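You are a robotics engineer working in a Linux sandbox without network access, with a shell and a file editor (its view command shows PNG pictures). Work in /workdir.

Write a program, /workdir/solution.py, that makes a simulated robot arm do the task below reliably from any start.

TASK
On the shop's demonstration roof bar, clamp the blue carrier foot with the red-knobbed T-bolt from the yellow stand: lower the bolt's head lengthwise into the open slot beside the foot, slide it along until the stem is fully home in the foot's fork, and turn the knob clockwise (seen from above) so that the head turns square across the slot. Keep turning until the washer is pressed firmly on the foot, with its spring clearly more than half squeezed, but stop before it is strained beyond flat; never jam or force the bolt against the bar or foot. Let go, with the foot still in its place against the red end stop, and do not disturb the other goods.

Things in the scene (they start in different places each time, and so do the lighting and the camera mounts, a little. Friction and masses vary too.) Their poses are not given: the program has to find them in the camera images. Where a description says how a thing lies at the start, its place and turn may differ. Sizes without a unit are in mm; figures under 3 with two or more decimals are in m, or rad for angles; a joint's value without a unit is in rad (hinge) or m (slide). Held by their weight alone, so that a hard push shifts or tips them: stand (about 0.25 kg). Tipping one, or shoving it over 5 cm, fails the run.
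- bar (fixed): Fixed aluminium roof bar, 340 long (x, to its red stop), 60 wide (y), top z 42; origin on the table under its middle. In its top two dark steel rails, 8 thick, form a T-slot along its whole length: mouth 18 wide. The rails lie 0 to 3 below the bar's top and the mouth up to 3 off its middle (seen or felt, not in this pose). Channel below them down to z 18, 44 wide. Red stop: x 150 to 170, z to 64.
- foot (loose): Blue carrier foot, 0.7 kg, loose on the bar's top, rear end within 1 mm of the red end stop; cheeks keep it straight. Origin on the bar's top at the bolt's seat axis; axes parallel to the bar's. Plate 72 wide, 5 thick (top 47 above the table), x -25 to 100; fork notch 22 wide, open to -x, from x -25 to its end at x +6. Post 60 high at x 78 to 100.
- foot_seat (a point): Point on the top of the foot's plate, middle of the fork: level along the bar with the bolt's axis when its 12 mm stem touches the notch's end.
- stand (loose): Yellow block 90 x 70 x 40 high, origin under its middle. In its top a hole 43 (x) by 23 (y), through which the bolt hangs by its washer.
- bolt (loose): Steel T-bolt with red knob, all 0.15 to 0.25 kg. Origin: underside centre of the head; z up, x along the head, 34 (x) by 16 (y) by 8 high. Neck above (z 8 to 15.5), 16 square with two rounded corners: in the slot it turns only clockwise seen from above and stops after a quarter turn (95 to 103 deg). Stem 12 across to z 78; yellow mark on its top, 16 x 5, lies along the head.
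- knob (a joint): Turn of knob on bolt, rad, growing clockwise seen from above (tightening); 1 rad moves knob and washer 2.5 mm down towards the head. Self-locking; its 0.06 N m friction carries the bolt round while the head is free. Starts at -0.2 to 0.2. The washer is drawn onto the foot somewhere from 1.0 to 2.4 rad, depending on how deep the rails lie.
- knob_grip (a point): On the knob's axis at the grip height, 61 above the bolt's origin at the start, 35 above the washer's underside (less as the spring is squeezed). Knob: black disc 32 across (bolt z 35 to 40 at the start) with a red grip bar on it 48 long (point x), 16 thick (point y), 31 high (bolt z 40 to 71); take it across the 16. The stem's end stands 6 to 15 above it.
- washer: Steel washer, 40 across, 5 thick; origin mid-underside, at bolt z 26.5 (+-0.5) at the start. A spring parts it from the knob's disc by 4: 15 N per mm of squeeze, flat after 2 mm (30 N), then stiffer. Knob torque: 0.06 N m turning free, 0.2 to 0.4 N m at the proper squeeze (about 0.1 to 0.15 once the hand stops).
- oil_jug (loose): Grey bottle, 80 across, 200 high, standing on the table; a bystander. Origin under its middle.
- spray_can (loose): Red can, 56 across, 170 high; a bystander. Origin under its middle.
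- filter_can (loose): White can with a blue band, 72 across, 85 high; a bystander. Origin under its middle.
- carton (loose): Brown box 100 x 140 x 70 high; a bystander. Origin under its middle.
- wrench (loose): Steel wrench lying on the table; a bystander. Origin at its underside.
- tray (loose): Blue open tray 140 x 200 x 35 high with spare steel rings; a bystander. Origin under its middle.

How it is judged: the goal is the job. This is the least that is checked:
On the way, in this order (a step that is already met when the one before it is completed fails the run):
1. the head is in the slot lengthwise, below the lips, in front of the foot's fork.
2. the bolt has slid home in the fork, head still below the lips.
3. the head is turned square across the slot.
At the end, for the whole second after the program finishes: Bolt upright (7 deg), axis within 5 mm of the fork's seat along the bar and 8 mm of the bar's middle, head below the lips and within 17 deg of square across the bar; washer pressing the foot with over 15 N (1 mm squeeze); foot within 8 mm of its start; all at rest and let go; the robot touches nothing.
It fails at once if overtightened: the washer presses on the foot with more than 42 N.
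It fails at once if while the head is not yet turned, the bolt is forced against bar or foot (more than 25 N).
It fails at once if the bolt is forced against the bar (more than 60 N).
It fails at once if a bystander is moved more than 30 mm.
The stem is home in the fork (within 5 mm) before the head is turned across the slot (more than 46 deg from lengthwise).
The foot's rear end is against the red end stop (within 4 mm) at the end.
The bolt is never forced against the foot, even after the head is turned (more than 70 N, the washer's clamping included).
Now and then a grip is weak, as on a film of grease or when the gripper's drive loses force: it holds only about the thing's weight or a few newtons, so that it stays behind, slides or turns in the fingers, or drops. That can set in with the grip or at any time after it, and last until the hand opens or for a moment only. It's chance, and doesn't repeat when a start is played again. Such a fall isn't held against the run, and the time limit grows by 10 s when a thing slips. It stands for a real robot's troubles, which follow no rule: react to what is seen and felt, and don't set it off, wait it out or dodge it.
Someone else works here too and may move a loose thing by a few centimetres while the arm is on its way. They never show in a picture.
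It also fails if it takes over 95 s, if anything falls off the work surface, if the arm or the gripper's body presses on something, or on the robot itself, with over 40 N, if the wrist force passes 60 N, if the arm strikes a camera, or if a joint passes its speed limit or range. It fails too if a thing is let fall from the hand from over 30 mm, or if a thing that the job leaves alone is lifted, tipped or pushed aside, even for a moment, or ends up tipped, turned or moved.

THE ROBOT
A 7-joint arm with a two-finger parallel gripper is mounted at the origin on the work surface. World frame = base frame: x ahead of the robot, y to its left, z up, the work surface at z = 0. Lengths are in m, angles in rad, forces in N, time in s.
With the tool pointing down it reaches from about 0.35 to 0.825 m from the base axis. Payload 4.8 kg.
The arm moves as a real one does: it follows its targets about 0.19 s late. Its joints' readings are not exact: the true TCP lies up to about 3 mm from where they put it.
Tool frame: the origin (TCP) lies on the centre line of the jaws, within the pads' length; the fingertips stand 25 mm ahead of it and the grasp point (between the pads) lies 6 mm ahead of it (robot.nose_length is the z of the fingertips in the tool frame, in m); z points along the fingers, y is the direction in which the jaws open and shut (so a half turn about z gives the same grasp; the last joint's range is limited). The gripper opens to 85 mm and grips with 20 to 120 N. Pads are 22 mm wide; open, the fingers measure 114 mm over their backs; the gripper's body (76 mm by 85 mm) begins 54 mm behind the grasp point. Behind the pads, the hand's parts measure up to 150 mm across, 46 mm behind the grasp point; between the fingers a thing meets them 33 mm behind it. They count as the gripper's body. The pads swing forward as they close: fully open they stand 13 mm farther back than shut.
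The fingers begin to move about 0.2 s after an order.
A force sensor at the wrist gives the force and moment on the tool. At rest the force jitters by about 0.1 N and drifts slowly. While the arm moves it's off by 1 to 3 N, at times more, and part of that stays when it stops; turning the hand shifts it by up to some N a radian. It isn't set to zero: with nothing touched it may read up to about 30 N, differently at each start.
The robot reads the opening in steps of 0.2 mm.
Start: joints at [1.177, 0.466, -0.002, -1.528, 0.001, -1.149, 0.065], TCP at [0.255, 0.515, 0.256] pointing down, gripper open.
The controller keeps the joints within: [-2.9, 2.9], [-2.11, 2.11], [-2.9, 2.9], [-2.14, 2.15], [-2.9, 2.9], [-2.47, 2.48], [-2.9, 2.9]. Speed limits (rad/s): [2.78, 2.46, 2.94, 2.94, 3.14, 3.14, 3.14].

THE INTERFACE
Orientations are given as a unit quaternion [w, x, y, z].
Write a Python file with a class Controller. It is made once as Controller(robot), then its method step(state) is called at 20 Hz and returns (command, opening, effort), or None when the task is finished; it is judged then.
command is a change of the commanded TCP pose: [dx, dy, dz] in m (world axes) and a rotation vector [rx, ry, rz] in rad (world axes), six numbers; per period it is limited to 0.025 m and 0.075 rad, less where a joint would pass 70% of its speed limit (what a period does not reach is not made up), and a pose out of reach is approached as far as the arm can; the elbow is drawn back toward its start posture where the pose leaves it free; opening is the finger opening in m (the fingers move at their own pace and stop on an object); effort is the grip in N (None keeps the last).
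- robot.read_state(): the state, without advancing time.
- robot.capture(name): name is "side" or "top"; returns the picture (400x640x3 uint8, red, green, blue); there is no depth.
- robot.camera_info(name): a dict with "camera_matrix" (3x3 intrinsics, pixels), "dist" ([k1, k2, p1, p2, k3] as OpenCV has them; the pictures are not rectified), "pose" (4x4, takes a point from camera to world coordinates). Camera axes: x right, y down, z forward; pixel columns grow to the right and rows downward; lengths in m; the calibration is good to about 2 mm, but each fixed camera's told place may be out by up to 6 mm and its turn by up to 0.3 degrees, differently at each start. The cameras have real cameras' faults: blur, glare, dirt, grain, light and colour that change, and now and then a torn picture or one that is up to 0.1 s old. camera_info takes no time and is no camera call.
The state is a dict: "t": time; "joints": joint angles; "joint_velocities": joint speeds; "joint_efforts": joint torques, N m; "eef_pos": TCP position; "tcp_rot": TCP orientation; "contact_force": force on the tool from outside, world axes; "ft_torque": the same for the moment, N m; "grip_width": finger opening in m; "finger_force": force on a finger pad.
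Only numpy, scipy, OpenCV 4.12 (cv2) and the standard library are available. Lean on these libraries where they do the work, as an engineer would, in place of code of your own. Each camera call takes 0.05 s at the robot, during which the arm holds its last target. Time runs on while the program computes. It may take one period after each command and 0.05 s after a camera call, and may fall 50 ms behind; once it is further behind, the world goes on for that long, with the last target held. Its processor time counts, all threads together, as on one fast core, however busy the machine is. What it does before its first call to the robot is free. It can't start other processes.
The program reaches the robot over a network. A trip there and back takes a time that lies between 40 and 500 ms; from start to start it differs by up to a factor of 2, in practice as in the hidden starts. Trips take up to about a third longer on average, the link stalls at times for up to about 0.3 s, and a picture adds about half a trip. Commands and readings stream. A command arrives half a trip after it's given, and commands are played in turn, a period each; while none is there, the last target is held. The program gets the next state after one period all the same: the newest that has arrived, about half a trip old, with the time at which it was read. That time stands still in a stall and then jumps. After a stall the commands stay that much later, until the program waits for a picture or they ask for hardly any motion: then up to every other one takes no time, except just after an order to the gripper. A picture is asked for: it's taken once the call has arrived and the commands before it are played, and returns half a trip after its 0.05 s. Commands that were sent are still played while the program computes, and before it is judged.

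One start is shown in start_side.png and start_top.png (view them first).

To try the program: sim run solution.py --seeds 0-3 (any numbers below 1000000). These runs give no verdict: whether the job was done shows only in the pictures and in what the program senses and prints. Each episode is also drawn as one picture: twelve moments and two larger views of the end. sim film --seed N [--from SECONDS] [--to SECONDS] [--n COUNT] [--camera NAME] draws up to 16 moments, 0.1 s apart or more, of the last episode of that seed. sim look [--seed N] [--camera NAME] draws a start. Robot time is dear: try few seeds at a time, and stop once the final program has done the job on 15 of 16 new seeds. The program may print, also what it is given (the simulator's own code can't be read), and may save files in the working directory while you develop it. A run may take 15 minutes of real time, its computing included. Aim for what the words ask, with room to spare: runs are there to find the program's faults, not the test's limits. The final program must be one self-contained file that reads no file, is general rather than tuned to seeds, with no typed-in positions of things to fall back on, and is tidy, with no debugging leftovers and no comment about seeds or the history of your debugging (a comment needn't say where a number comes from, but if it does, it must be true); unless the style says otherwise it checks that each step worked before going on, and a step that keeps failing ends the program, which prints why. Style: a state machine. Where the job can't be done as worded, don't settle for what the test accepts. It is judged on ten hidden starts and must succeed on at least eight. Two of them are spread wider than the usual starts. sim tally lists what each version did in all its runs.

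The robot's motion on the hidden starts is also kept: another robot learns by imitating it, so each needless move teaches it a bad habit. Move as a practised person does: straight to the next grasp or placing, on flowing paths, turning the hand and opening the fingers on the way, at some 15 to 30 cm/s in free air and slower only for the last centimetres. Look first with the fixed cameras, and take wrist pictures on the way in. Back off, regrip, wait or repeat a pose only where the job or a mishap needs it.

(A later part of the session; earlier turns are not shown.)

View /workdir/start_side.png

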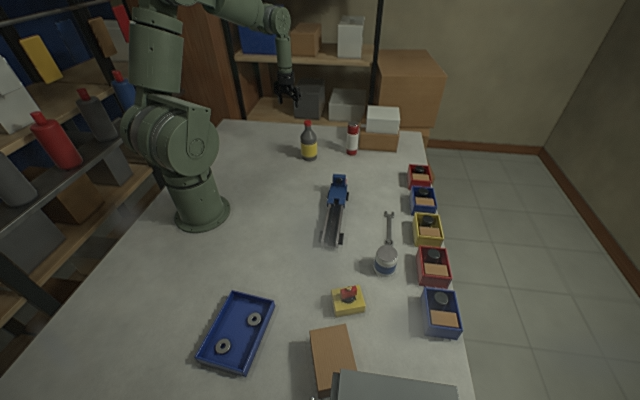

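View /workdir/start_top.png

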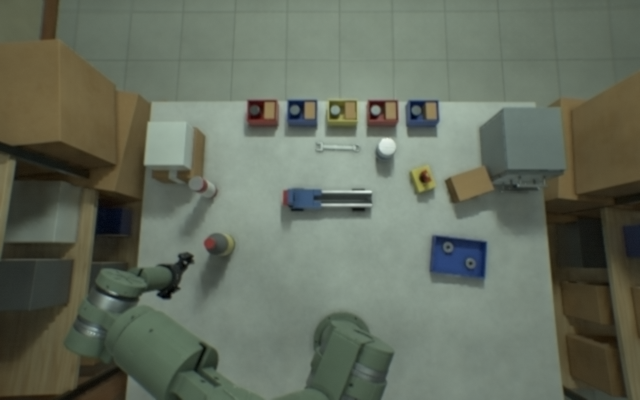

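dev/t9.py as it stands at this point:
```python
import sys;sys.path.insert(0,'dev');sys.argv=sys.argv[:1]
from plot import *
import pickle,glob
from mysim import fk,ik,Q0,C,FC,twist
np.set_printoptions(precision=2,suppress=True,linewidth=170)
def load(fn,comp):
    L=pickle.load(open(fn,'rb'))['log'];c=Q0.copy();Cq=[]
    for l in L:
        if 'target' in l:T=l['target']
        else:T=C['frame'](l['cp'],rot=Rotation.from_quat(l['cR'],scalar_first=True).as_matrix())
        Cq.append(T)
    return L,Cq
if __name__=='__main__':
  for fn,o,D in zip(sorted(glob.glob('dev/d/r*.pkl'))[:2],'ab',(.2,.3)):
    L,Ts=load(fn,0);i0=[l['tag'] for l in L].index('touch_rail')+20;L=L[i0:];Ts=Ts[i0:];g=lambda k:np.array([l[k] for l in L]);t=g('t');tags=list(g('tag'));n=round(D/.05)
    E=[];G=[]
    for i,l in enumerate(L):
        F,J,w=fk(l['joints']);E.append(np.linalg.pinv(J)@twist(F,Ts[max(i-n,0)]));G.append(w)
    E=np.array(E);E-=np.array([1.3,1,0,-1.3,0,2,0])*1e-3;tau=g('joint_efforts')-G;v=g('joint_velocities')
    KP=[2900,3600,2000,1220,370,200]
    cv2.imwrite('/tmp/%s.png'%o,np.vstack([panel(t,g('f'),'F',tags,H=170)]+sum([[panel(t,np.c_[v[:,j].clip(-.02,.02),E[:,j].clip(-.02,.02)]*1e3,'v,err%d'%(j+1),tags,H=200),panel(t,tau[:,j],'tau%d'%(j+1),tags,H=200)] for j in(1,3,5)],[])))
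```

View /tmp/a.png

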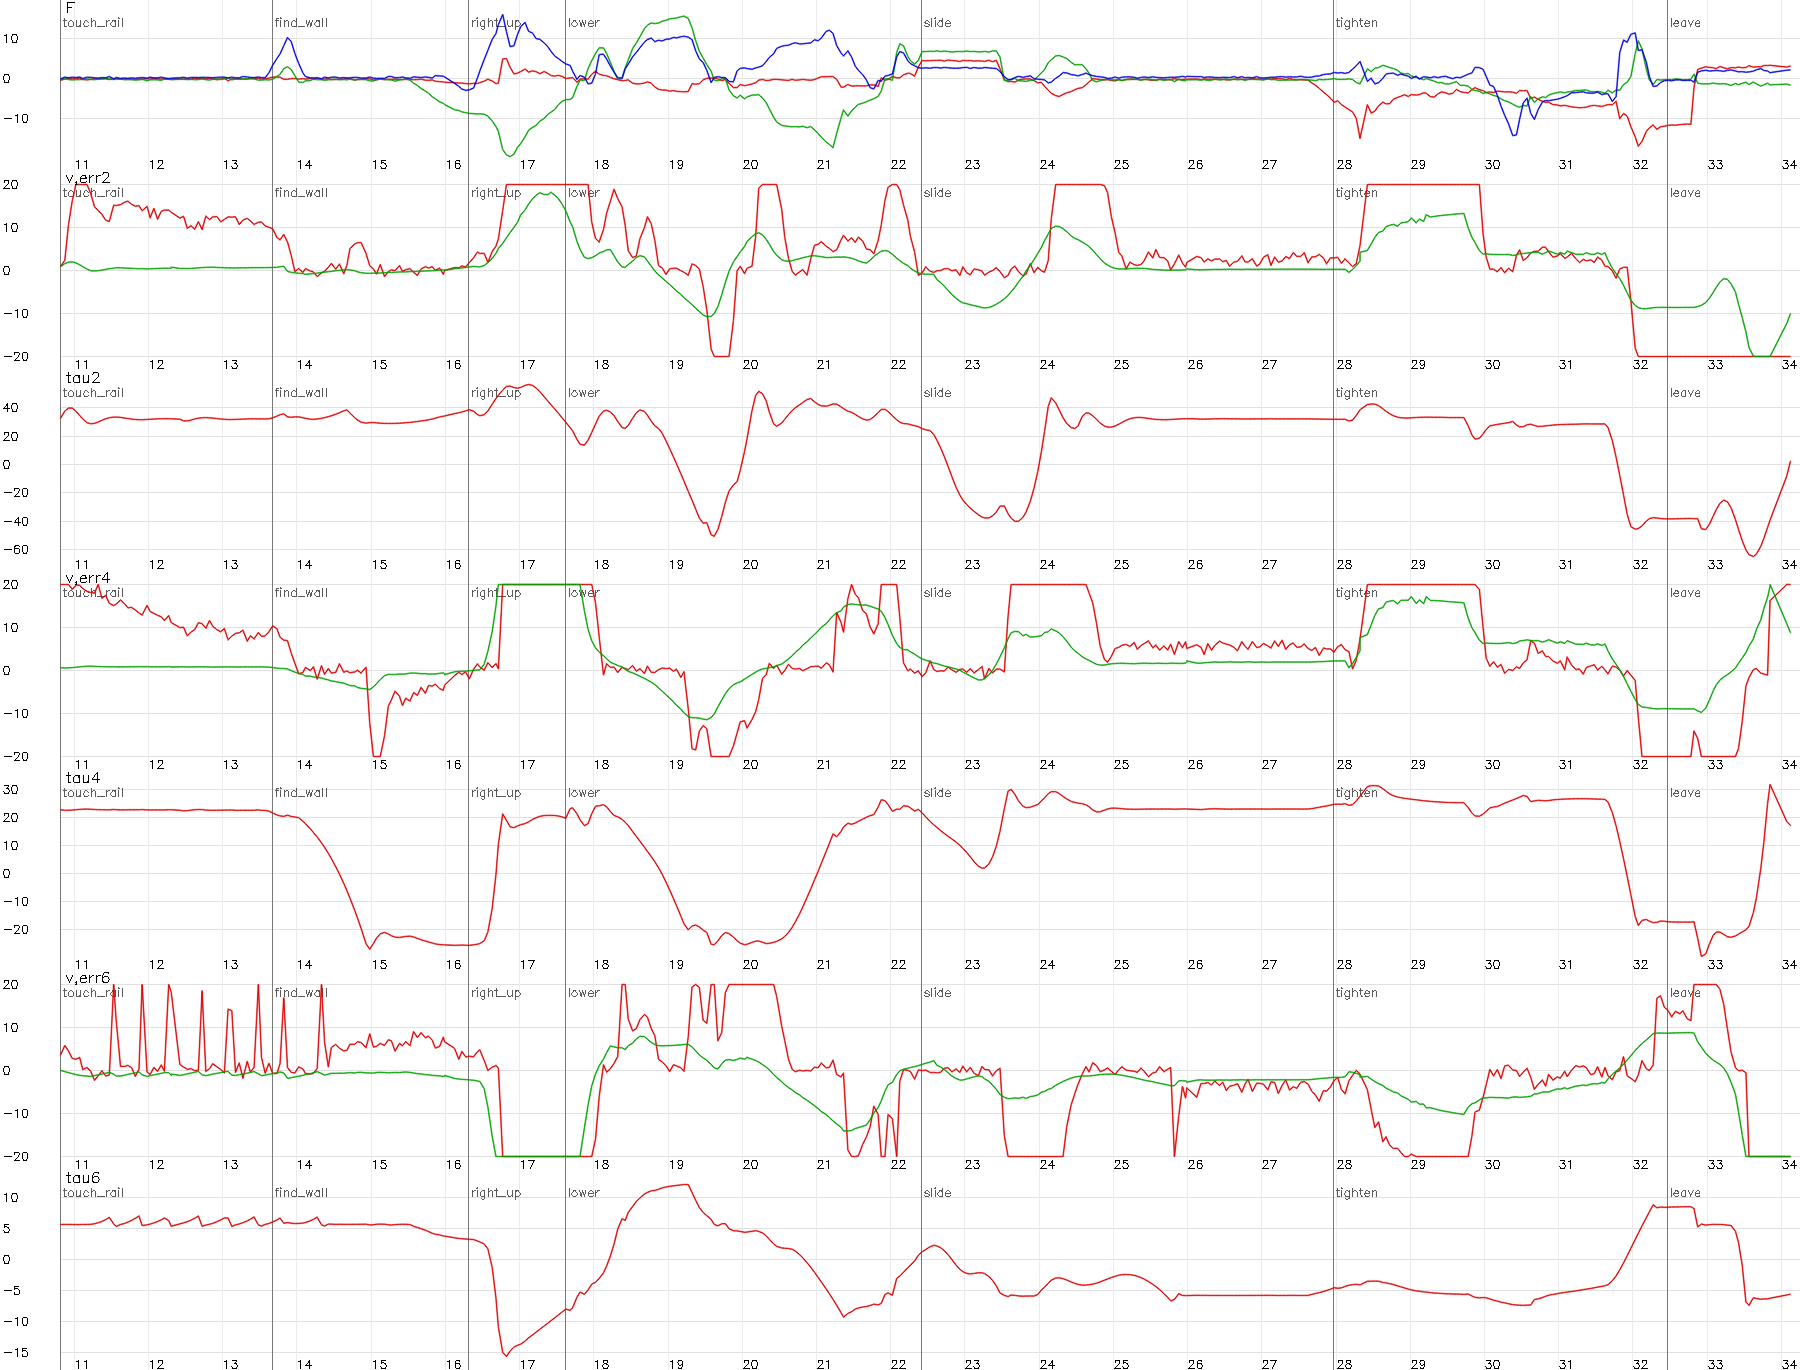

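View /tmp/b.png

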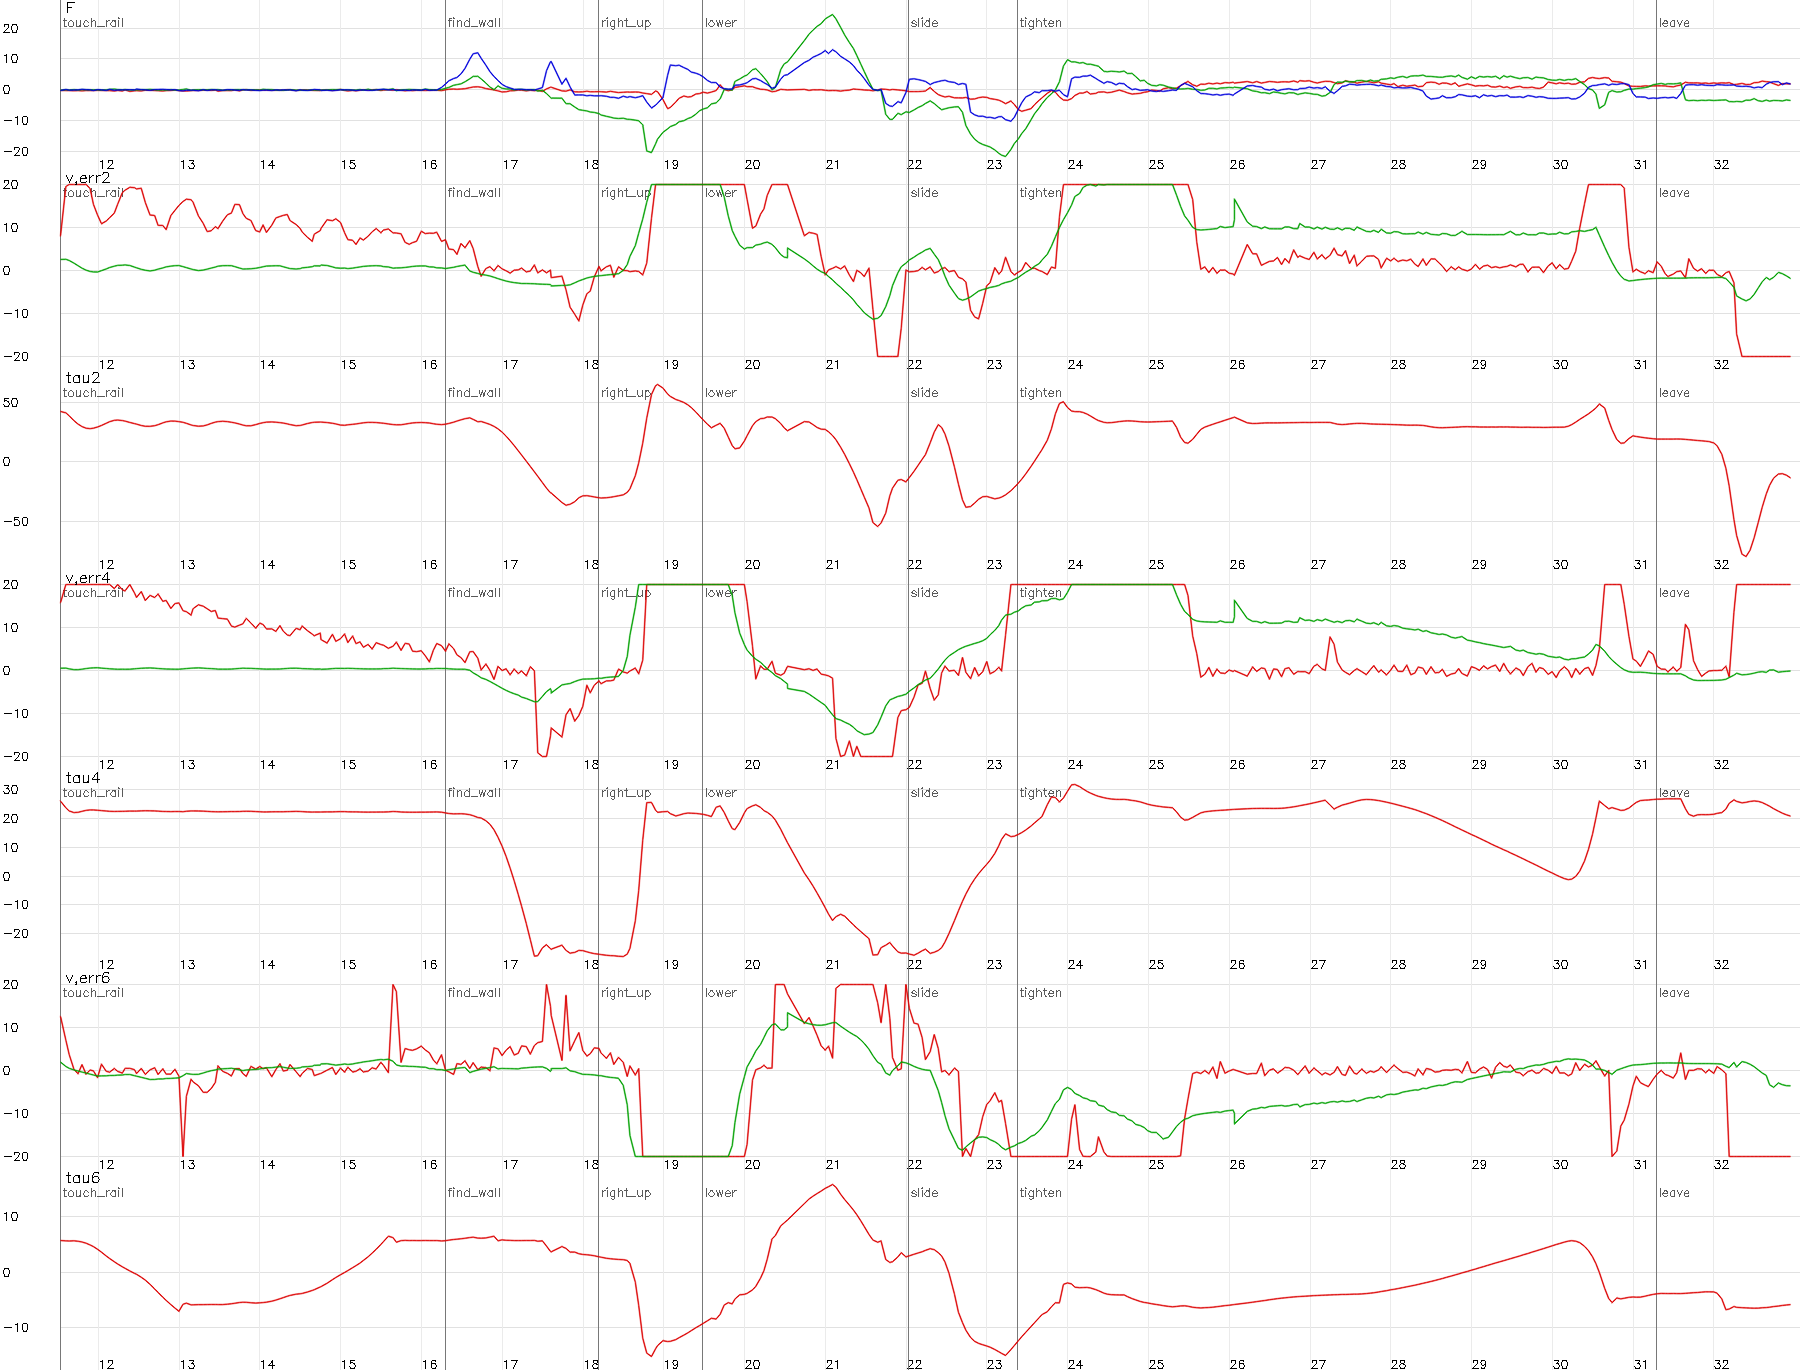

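```bash
cd /workdir; cat > dev/t10.py <<'E'
import sys;sys.path.insert(0,'dev');sys.argv=sys.argv[:1]
from t9 import *
from scipy.signal import lfilter
from scipy.optimize import minimize
def prep(fn):
    L,Ts=load(fn,0);g=lambda k:np.array([l[k] for l in L]);t=g('t');q=g('joints')
    E=[];G=[]
    for l,T in zip(L,Ts):
        F,J,w=fk(l['joints']);G.append(w)
    c=Q0.copy();Cq=[]
    for T in Ts:c=ik(c,T);Cq.append(c)
    return L,t,q,g('joint_velocities'),g('joint_efforts')-G,np.array(Cq)
def ref(tk,c,D,T,order,tf):
    r=np.interp(tf,tk+D,c);a=1-np.exp(-.005/T)
    for _ in range(order):r=lfilter([a],[1,a-1],r-c[0])+c[0]
    return r
if __name__=='__main__':
  L,t,q,v,tau,Cq=prep(glob.glob('dev/d/i*.pkl')[0]);tk=np.arange(len(t))*.05-.03;tf=np.arange(0,t[-1],.005);_,iu=np.unique(t,return_index=True);iu=iu[(t[iu]>9)&(t[iu]<33)]
  print((Cq-q)[[100,150,200,560,-1]]*1e3)
  for order in(1,2):
   for j in range(7):
    def f(x,out=0):
        r=ref(tk,Cq[:,j],x[0],abs(x[1])+1e-3,order,tf);I=np.interp(t,tf,np.cumsum(r-np.interp(tf,t,q[:,j]))*.005)
        X=np.c_[np.interp(t,tf,r)-q[:,j],I,v[:,j],np.interp(t,tf,np.gradient(r,.005)),t][iu];k=3;X=X[k:]-X[:-k];y=tau[iu,j][k:]-tau[iu,j][:-k];w=np.linalg.lstsq(X,y,rcond=None)[0]
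        return w if out else np.std(y-X@w)/np.std(y)
    r=minimize(f,[.15,.15/order],method='Nelder-Mead');print(order,j+1,np.round(r.x*1e3),'%.3f'%r.fun,f(r.x,1).round(0))
E
python3 dev/t10.py
```

```text
[[-0.52 -0.06  0.98 -1.8  -2.2   1.59  1.33]
 [ 1.72  2.1  -1.99 -0.95 -7.98  0.86 -1.03]
 [ 4.29  4.91 -3.34 -4.69 -2.85  4.77  1.68]
 [ 0.38  0.86 -0.41 -0.85 -1.81  1.2   0.61]
 [ 0.16  0.65 -0.74 -1.38 -0.99  1.68  0.38]]
1 1 [186. 179.] 0.524 [ 4575. 15722.  -403.   471.   -19.]
1 2 [178. 149.] 0.163 [ 8094. 31103.  -612.   540.   -21.]
1 3 [128. 159.] 0.216 [ 4433. 13877.  -182.  -120.    14.]
1 4 [172. 144.] 0.153 [ 3817. 13994.  -174.   118.    16.]
1 5 [153. 158.] 0.110 [1549. 6102.  -37.  -11.    6.]
1 6 [181. 160.] 0.328 [1287. 5230.  -17.   29.   -8.]
1 7 [193.  73.] 0.684 [126. 184.  -1.   4.  -0.]
2 1 [157. 105.] 0.527 [ 4356. 16265.  -445.   637.   -20.]
2 2 [154.  90.] 0.157 [ 7783. 31909.  -635.   786.   -22.]
2 3 [145.  76.] 0.223 [ 4311. 14234.  -189.   114.    14.]
2 4 [154.  84.] 0.151 [ 3767. 14153.  -178.   210.    16.]
2 5 [146.  82.] 0.106 [1533. 6056.  -35.   32.    6.]
2 6 [169.  89.] 0.326 [1260. 5306.  -20.   72.   -8.]
2 7 [184.  31.] 0.685 [110. 168.  -2.   3.  -0.]
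```

```bash
cd /workdir; cat > dev/t11.py <<'E'
import sys;sys.path.insert(0,'dev');sys.argv=sys.argv[:1]
from t10 import *
KP=np.array([4400,8000,4400,3800,1540,1300,120]);KD=np.array([440,620,190,180,37,20,2])
for fn,o,D,t0 in zip(sorted(glob.glob('dev/d/r*.pkl'))[:2]+sorted(glob.glob('dev/d/e*.pkl'))[:1],'abc',(.15,.2,.15),(12,15,14)):
    L,t,q,v,tau,Cq=prep(fn);tags=[l['tag'] for l in L];F=np.array([l['contact_force'] for l in L]);i0=np.searchsorted(t,t0);F=F-F[i0]
    tk=np.array([np.median((t-np.arange(len(t))*.05)[max(0,i-4):i+5]) for i in range(len(t))])+np.arange(len(t))*.05;tk=np.maximum.accumulate(tk);tf=np.arange(0,t[-1],.005)
    r=np.stack([np.interp(t,tf,ref(tk,Cq[:,j],D,.15,1,tf)) for j in range(7)],1);e=r-q-np.array([.3,.7,-.5,-1.3,-1,1.7,.4])*1e-3
    I=tau-KP*e+KD*v;s=slice(i0,None)
    cv2.imwrite('/tmp/%s.png'%o,np.vstack([panel(t[s],F[s].clip(-6,6),'F',tags[s],H=250)]+[panel(t[s],np.c_[I[:,j],KP[j]*e[:,j]][s].clip(-FC[j]*2,FC[j]*2),'I,P%d'%(j+1),tags[s],H=260) for j in(1,3,5)]))
E
python3 dev/t11.py
```

View /tmp/a.png

View /tmp/b.png

View /tmp/c.png

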